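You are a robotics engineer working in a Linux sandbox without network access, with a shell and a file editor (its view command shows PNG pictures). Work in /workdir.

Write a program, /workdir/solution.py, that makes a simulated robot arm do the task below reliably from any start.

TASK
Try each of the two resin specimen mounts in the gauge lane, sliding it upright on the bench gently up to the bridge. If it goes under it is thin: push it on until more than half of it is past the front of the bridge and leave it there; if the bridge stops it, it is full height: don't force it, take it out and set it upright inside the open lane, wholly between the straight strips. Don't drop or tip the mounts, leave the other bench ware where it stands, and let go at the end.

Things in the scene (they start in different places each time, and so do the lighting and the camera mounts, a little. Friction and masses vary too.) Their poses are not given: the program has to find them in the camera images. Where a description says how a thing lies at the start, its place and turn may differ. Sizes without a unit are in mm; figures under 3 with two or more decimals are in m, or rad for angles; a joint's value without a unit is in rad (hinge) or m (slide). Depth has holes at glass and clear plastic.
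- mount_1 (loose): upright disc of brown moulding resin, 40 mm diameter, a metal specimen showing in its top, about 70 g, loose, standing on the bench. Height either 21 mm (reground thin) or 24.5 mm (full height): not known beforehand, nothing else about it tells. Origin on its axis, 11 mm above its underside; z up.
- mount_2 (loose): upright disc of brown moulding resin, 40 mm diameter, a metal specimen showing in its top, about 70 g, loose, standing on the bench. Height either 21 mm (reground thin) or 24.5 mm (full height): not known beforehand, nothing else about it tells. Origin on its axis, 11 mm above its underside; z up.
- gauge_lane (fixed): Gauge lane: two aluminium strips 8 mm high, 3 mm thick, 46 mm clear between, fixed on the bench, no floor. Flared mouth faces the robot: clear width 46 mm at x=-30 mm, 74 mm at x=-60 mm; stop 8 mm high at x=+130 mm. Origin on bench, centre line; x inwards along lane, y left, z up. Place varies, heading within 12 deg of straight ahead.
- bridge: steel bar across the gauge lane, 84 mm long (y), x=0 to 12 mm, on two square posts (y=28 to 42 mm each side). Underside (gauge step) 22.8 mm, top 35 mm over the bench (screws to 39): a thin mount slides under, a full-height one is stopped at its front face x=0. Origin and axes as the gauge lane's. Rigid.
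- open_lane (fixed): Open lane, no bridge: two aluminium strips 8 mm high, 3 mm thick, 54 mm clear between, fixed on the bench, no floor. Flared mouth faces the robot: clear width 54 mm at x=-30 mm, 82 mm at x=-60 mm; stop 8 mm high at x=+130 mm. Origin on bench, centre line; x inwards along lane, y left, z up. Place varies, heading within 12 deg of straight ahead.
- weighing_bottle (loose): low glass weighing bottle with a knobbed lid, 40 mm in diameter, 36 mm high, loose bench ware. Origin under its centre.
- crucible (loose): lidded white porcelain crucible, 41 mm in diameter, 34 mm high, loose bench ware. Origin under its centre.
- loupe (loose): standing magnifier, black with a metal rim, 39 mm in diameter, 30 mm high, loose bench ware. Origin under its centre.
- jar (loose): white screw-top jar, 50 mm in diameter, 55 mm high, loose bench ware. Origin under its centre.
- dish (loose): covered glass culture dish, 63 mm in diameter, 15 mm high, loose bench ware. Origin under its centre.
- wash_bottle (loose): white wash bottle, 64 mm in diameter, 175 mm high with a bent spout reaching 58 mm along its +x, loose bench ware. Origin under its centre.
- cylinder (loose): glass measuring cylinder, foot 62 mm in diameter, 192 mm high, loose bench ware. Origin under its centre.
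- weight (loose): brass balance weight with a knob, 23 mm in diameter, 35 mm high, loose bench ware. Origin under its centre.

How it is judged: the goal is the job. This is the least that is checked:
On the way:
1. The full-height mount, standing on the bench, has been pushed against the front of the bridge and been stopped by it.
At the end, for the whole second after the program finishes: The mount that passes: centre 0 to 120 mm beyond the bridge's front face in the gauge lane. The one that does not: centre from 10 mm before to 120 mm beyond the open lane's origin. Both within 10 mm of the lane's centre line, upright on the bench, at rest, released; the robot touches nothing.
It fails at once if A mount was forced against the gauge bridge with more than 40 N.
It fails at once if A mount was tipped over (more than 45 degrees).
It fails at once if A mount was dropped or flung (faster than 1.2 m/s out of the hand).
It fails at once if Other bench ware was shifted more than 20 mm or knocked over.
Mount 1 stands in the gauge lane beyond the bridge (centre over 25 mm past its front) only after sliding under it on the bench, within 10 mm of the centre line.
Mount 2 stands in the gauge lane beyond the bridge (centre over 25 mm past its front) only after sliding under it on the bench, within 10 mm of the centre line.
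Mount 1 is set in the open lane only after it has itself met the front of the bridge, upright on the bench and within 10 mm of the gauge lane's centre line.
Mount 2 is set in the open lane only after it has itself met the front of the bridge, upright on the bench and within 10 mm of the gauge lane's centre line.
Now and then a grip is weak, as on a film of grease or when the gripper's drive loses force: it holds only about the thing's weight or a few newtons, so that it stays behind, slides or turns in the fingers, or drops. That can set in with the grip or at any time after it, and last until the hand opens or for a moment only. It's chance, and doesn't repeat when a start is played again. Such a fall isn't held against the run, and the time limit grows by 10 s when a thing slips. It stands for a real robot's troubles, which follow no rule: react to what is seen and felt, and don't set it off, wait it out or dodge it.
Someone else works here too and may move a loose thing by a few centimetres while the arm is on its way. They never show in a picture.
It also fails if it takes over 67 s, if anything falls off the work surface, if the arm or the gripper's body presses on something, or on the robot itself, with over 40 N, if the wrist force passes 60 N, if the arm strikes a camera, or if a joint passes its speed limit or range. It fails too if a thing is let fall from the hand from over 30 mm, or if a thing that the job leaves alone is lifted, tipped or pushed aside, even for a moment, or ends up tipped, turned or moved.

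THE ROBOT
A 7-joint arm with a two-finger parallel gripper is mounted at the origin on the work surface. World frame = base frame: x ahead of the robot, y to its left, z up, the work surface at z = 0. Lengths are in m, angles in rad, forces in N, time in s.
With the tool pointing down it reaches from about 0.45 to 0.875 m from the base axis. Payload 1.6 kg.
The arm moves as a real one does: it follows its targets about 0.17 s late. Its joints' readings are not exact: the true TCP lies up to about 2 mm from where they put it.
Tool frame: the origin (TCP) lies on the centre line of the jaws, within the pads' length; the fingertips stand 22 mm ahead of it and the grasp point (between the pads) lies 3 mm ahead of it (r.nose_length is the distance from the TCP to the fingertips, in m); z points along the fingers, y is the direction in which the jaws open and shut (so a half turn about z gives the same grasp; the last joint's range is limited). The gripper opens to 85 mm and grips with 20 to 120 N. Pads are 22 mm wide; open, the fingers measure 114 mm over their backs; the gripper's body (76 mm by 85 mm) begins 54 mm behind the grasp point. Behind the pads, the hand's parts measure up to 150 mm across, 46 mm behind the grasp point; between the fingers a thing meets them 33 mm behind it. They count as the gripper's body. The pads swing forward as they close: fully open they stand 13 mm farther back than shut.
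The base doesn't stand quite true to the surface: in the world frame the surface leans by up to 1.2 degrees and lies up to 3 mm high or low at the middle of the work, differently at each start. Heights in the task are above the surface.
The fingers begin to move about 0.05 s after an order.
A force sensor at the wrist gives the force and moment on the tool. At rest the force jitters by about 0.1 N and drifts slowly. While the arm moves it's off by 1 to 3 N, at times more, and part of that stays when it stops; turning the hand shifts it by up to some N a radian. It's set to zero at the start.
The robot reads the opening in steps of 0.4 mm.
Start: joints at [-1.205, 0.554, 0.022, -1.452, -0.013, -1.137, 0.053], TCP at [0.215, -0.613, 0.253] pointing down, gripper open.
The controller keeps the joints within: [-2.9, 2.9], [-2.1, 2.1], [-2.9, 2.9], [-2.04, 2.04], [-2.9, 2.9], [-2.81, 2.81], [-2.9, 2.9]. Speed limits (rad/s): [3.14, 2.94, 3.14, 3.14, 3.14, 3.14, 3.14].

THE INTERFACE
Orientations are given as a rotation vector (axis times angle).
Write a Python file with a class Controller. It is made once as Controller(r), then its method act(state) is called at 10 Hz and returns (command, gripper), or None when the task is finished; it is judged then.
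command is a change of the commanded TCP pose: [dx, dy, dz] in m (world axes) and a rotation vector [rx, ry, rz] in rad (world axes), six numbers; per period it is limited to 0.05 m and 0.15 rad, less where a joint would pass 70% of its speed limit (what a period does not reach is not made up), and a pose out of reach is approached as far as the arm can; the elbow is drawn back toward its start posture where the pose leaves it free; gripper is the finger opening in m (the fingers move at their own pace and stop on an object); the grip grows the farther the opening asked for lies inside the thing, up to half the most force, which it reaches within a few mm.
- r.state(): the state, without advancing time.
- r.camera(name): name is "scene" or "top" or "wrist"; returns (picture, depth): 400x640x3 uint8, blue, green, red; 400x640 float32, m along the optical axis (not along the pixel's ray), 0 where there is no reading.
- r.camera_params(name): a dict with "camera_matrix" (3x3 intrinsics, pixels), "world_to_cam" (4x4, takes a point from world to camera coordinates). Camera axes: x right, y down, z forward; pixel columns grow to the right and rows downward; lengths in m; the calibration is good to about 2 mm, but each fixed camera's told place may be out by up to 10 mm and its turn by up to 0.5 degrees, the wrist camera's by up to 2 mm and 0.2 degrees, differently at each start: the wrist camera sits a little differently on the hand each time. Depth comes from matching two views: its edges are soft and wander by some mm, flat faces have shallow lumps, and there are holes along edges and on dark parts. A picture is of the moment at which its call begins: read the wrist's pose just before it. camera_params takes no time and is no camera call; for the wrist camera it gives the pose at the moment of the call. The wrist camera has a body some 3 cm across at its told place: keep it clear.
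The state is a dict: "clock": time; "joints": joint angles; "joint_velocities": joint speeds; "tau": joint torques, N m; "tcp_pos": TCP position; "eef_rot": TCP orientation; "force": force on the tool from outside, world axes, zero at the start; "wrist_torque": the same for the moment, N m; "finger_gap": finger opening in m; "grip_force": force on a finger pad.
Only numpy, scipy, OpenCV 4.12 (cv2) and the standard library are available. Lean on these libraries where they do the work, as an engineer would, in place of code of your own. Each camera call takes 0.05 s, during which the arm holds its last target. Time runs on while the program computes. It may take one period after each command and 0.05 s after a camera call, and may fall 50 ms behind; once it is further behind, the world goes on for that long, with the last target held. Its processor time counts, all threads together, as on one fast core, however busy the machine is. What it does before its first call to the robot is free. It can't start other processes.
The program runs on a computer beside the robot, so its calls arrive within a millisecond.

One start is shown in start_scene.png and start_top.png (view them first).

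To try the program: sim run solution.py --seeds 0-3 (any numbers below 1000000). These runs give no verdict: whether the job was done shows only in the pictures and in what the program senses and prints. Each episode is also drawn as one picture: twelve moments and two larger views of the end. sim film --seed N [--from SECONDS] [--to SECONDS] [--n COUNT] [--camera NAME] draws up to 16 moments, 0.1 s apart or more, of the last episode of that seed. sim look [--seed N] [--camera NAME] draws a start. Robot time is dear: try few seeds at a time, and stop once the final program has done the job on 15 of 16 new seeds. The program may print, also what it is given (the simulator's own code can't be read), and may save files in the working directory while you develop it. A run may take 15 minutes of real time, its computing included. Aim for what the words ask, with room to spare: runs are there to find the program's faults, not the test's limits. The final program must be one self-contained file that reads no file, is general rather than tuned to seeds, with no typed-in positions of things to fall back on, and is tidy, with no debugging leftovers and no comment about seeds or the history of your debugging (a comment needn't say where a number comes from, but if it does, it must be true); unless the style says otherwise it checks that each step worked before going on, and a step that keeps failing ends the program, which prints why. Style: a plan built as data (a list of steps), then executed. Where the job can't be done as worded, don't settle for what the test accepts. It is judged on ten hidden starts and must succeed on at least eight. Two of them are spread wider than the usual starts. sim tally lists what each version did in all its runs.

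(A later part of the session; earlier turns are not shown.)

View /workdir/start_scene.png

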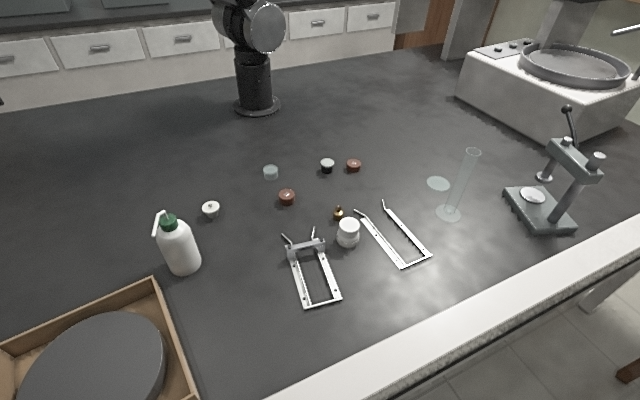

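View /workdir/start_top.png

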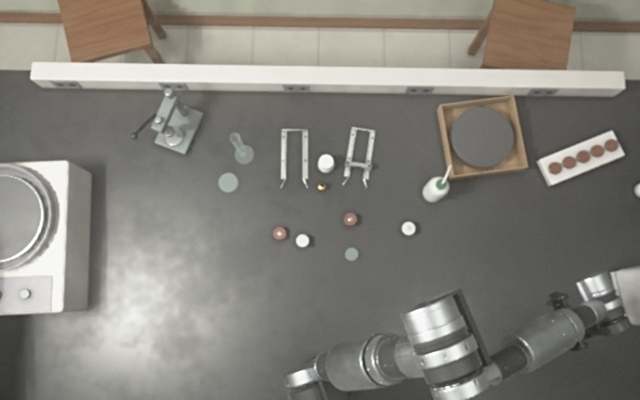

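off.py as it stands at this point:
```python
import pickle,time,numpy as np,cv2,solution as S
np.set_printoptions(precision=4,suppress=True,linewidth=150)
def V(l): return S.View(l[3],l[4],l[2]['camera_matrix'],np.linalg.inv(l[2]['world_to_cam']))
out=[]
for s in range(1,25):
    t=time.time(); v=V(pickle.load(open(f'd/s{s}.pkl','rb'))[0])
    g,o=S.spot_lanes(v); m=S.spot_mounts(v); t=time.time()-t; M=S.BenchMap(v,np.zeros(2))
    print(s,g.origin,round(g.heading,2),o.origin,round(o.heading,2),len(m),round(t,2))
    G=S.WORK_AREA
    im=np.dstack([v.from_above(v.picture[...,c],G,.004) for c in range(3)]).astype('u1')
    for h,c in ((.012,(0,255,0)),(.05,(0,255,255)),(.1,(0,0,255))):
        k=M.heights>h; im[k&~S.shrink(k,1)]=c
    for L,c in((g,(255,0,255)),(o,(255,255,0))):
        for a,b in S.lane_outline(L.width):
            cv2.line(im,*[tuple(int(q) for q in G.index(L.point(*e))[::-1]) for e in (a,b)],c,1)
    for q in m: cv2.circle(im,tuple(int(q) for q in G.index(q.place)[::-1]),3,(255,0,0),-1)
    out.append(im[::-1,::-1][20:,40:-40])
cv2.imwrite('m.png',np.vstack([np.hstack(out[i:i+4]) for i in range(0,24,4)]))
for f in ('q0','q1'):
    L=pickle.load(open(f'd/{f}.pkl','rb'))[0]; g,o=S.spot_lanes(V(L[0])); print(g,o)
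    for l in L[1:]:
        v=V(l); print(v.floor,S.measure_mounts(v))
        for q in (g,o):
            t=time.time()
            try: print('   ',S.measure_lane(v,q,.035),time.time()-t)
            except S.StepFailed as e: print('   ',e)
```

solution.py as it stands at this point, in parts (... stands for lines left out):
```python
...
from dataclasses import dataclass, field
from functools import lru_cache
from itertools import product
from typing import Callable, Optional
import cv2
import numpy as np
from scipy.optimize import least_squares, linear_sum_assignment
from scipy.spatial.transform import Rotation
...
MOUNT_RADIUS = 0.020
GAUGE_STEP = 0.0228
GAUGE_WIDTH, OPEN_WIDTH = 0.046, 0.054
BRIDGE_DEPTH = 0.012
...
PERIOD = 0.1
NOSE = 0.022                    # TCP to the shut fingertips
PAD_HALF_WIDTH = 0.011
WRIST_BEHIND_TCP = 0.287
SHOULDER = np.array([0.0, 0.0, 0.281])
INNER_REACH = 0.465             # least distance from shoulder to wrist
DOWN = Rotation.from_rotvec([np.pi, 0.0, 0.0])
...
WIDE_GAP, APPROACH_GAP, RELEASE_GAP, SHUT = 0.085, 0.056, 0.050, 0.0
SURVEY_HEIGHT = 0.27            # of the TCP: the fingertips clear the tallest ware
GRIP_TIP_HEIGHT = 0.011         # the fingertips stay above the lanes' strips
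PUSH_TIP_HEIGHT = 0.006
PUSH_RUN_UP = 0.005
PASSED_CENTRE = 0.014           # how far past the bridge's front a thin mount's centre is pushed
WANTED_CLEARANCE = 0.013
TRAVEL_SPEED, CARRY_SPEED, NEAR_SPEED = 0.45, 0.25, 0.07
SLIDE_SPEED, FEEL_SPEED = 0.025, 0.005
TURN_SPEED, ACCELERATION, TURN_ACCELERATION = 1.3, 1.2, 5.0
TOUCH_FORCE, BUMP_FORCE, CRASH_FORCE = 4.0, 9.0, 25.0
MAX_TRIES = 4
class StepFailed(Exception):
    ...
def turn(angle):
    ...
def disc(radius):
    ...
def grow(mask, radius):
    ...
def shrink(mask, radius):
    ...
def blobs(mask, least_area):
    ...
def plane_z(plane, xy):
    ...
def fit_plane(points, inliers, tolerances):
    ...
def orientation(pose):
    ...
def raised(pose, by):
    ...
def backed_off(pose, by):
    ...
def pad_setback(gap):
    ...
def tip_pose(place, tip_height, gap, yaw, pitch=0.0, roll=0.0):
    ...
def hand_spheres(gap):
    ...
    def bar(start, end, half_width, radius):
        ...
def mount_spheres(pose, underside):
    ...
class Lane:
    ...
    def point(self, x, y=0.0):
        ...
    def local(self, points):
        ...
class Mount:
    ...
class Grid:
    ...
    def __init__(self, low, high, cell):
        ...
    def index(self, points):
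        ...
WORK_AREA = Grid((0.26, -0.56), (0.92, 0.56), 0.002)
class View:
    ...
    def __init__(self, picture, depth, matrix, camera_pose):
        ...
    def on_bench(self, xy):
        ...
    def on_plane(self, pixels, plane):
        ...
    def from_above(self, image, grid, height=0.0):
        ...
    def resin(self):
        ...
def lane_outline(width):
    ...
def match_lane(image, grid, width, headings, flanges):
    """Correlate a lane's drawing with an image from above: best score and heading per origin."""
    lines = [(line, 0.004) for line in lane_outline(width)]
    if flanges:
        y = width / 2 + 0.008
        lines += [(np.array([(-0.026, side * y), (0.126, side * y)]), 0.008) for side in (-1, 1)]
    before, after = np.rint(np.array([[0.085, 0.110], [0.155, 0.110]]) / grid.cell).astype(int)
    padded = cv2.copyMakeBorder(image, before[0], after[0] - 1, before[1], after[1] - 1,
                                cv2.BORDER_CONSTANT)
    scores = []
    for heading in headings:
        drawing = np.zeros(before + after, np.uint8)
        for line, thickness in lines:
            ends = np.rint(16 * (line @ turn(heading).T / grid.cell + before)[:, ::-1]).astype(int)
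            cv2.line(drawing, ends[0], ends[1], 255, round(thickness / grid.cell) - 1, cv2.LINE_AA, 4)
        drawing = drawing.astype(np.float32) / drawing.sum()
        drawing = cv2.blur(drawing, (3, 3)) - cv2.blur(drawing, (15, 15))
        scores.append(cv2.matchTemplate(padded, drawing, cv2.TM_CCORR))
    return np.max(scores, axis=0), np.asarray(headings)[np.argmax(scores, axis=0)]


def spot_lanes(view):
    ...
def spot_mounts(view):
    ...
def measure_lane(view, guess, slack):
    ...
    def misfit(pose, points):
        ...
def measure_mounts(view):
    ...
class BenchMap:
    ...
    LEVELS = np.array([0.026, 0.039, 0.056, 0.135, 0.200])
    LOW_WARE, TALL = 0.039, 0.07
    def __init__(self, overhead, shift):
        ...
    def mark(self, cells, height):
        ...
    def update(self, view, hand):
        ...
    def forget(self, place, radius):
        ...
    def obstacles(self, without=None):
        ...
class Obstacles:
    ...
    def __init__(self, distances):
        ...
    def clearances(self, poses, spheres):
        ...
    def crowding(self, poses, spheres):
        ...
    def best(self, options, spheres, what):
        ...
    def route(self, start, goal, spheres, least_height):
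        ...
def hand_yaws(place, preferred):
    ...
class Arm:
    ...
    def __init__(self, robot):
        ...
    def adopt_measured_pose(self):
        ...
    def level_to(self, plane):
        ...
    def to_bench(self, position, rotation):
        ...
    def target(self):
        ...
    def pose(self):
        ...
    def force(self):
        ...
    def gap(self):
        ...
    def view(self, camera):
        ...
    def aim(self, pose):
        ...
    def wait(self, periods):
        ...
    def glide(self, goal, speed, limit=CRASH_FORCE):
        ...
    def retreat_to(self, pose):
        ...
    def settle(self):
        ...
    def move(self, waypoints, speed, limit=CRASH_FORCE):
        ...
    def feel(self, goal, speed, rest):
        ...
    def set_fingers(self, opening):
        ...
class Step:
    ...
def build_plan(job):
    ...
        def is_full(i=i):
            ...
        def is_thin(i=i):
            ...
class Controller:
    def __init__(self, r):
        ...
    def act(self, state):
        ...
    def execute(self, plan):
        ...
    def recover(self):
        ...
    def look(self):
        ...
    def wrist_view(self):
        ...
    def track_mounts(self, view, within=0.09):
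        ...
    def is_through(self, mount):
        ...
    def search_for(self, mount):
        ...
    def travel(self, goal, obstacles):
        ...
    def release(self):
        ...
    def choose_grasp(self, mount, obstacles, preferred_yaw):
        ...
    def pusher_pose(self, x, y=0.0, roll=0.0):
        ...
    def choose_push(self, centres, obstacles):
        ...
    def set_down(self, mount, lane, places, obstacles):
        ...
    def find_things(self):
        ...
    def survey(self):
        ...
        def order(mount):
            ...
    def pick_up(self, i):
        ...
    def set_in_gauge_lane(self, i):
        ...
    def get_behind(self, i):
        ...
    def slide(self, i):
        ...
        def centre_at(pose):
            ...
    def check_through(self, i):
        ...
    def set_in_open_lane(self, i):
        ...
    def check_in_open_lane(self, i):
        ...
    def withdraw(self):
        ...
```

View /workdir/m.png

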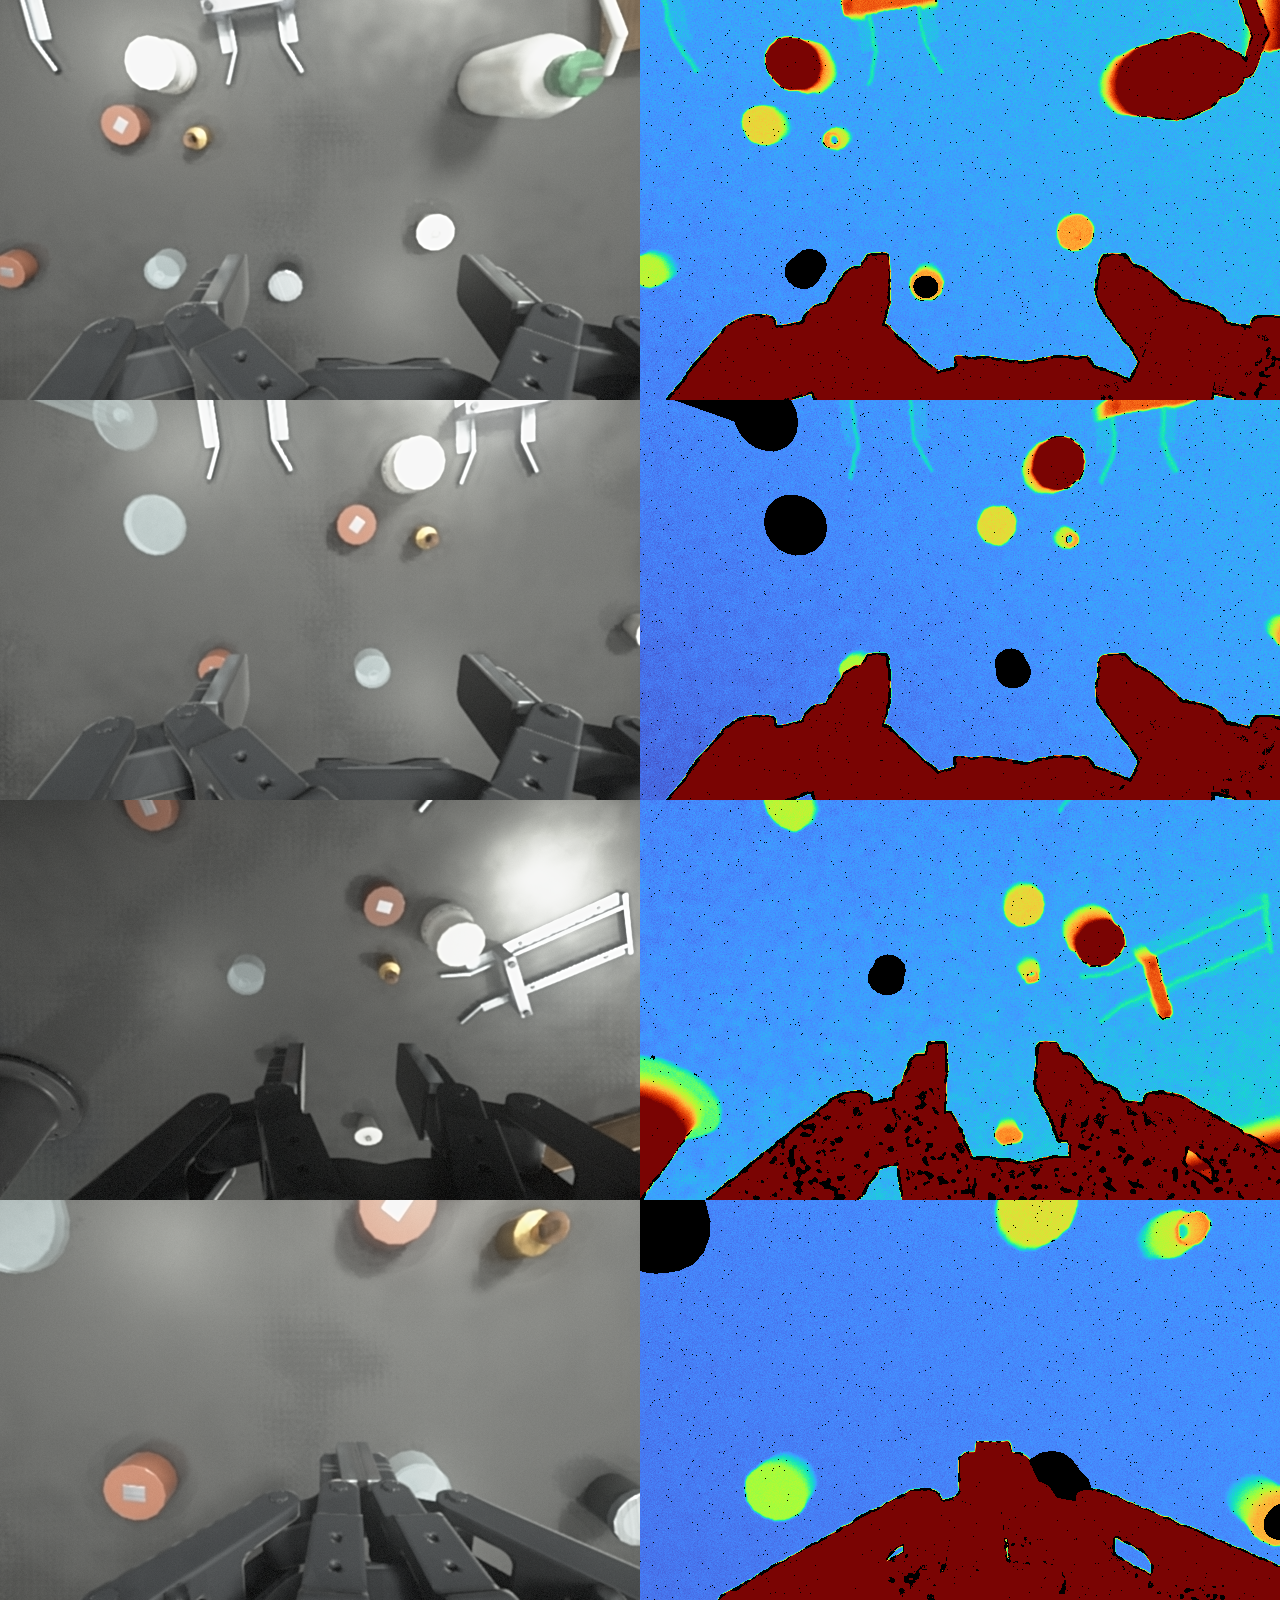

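```bash
cd /workdir; sed -i 's|drawing = drawing.astype(np.float32) / drawing.sum()|drawing = (drawing / drawing.sum()).astype(np.float32)|' solution.py; python3 off.py
```

View /workdir/m.png

```text
1 [ 0.552  -0.088  -0.0103] 0.16 [ 0.56    0.212  -0.0089] -0.05 2 0.19
2 [0.64   0.232  0.0138] -0.16 [ 0.65   -0.006   0.0102] -0.16 2 0.16
3 [ 0.656  -0.12   -0.0006] 0.05 [ 0.656   0.134  -0.0008] -0.16 2 0.16
4 [0.542  0.206  0.0007] -0.16 [ 0.532  -0.066   0.0009] -0.16 2 0.15
5 [ 0.652  -0.17   -0.0077] -0.1 [ 0.678   0.122  -0.0028] -0.21 2 0.15
6 [0.67   0.142  0.0035] -0.05 [ 0.688  -0.106   0.0034] -0.05 2 0.16
7 [ 0.67  -0.066 -0.   ] -0.1 [0.68   0.202  0.0043] 0.1 2 0.14
8 [0.584  0.102  0.0064] 0.1 [ 0.602  -0.2     0.0077] -0.05 2 0.13
9 [ 0.674  -0.07    0.0041] 0.1 [0.68   0.154  0.0021] 0.16 2 0.13
10 [ 0.61    0.124  -0.0024] -0.16 [ 0.598  -0.146  -0.0065] 0.16 2 0.14
11 [ 0.538   0.026  -0.0069] -0.16 [ 0.54  -0.21  -0.005] -0.16 2 0.14
12 [ 0.676  -0.114  -0.0001] -0.16 [ 0.676   0.198  -0.0019] -0.16 2 0.14
13 [ 0.71   -0.174   0.0044] -0.1 [0.736  0.084  0.0066] -0.21 2 0.14
14 [ 0.684 -0.04   0.   ] 0.16 [ 0.688   0.214  -0.0025] 0.1 2 0.14
15 [0.536  0.206  0.0021] -0.21 [ 0.534  -0.104  -0.0034] -0.05 2 0.13
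16 [ 0.532  -0.256   0.0036] -0.05 [ 0.532   0.036  -0.0007] 0.16 2 0.13
17 [ 0.684   0.176  -0.0043] -0.05 [ 0.666  -0.074  -0.0091] 0.05 2 0.13
18 [ 0.708 -0.092 -0.013] -0.16 [ 0.698   0.186  -0.0107] 0.0 2 0.14
19 [ 0.654  -0.224  -0.0087] -0.16 [ 0.658   0.056  -0.0055] 0.0 2 0.13
20 [ 0.546  -0.178   0.0142] 0.0 [0.542  0.11   0.0085] 0.21 2 0.14
21 [0.694  0.042  0.0142] -0.16 [ 0.69   -0.2     0.0153] -0.16 2 0.13
22 [ 0.638  -0.114  -0.0004] 0.05 [ 0.638   0.1    -0.0014] 0.1 2 0.14
23 [0.592  0.12   0.0062] -0.16 [ 0.59   -0.132   0.0082] -0.1 3 0.14
24 [ 0.652  -0.022  -0.0081] 0.0 [ 0.646   0.232  -0.0033] -0.16 2 0.14
Lane(width=0.046, origin=array([ 0.67 , -0.066, -0.   ]), heading=np.float64(-0.10471975511965978)) Lane(width=0.054, origin=array([0.68  , 0.202 , 0.0043]), heading=np.float64(0.10471975511965978))
[0.0023 0.0171 0.0027] [Mount(place=array([ 0.5576, -0.211 ,  0.0003]), height=np.float64(0.021078240506228748), verdict=None), Mount(place=array([0.441 , 0.1665, 0.0065]), height=np.float64(0.024270515483791395), verdict=None)]
    Lane(width=0.046, origin=array([ 0.6572, -0.0624,  0.0031]), heading=np.float64(-0.10438791676634562)) 0.017104387283325195
    Lane(width=0.054, origin=array([0.6622, 0.2028, 0.0077]), heading=np.float64(0.1471432062616601)) 0.015951871871948242
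[0.0021 0.0155 0.0028] [Mount(place=array([0.4425, 0.1671, 0.0063]), height=np.float64(0.0244484252192501), verdict=None)]
    Lane(width=0.046, origin=array([ 0.6588, -0.064 ,  0.0032]), heading=np.float64(-0.11345320717208876)) 0.01795816421508789
    Lane(width=0.054, origin=array([0.6673, 0.2033, 0.0073]), heading=np.float64(0.13175124009266723)) 0.01566290855407715
[0.0026 0.0128 0.0035] [Mount(place=array([0.4428, 0.166 , 0.0068]), height=np.float64(0.02464359220006251), verdict=None)]
    Lane(width=0.046, origin=array([ 0.6595, -0.0659,  0.0044]), heading=np.float64(-0.10285279818396627)) 0.01748824119567871
    the lane's strips are not to be seen
[0.0013 0.0169 0.0021] [Mount(place=array([0.4434, 0.1683, 0.0056]), height=np.float64(0.024513054096454913), verdict=None)]
    the lane's strips are not to be seen
    the lane's strips are not to be seen
Lane(width=0.046, origin=array([ 0.684, -0.04 ,  0.   ]), heading=np.float64(0.15707963267948966)) Lane(width=0.054, origin=array([ 0.688 ,  0.214 , -0.0025]), heading=np.float64(0.10471975511965978))
[ 0.0052 -0.0044 -0.0002] [Mount(place=array([0.5717, 0.0902, 0.0024]), height=np.float64(0.024342480332076432), verdict=None)]
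    Lane(width=0.046, origin=array([ 0.6758, -0.0454,  0.0035]), heading=np.float64(0.15639433351604393)) 0.017410993576049805
    Lane(width=0.054, origin=array([0.6829, 0.2074, 0.0024]), heading=np.float64(0.07932241866547969)) 0.025241613388061523
[ 0.0048 -0.0061 -0.0005] [Mount(place=array([0.5728, 0.0915, 0.0016]), height=np.float64(0.024492250709398384), verdict=None)]
    Lane(width=0.046, origin=array([ 0.6768, -0.0468,  0.003 ]), heading=np.float64(0.13503617228627923)) 0.019474506378173828
    Lane(width=0.054, origin=array([0.6838, 0.2069, 0.0014]), heading=np.float64(0.09429913221525699)) 0.0172274112701416
[ 0.0024 -0.0078  0.0018] [Mount(place=array([0.5745, 0.0899, 0.0025]), height=np.float64(0.0245750214759022), verdict=None)]
    Lane(width=0.046, origin=array([ 0.6796, -0.0486,  0.0038]), heading=np.float64(0.1502919901499997)) 0.01848292350769043
    the lane's strips are not to be seen
[ 0.004  -0.0046 -0.0011] [Mount(place=array([ 0.4082,  0.2494, -0.0006]), height=np.float64(0.020985643442978052), verdict=None)]
    the lane's strips are not to be seen
    the lane's strips are not to be seen
```

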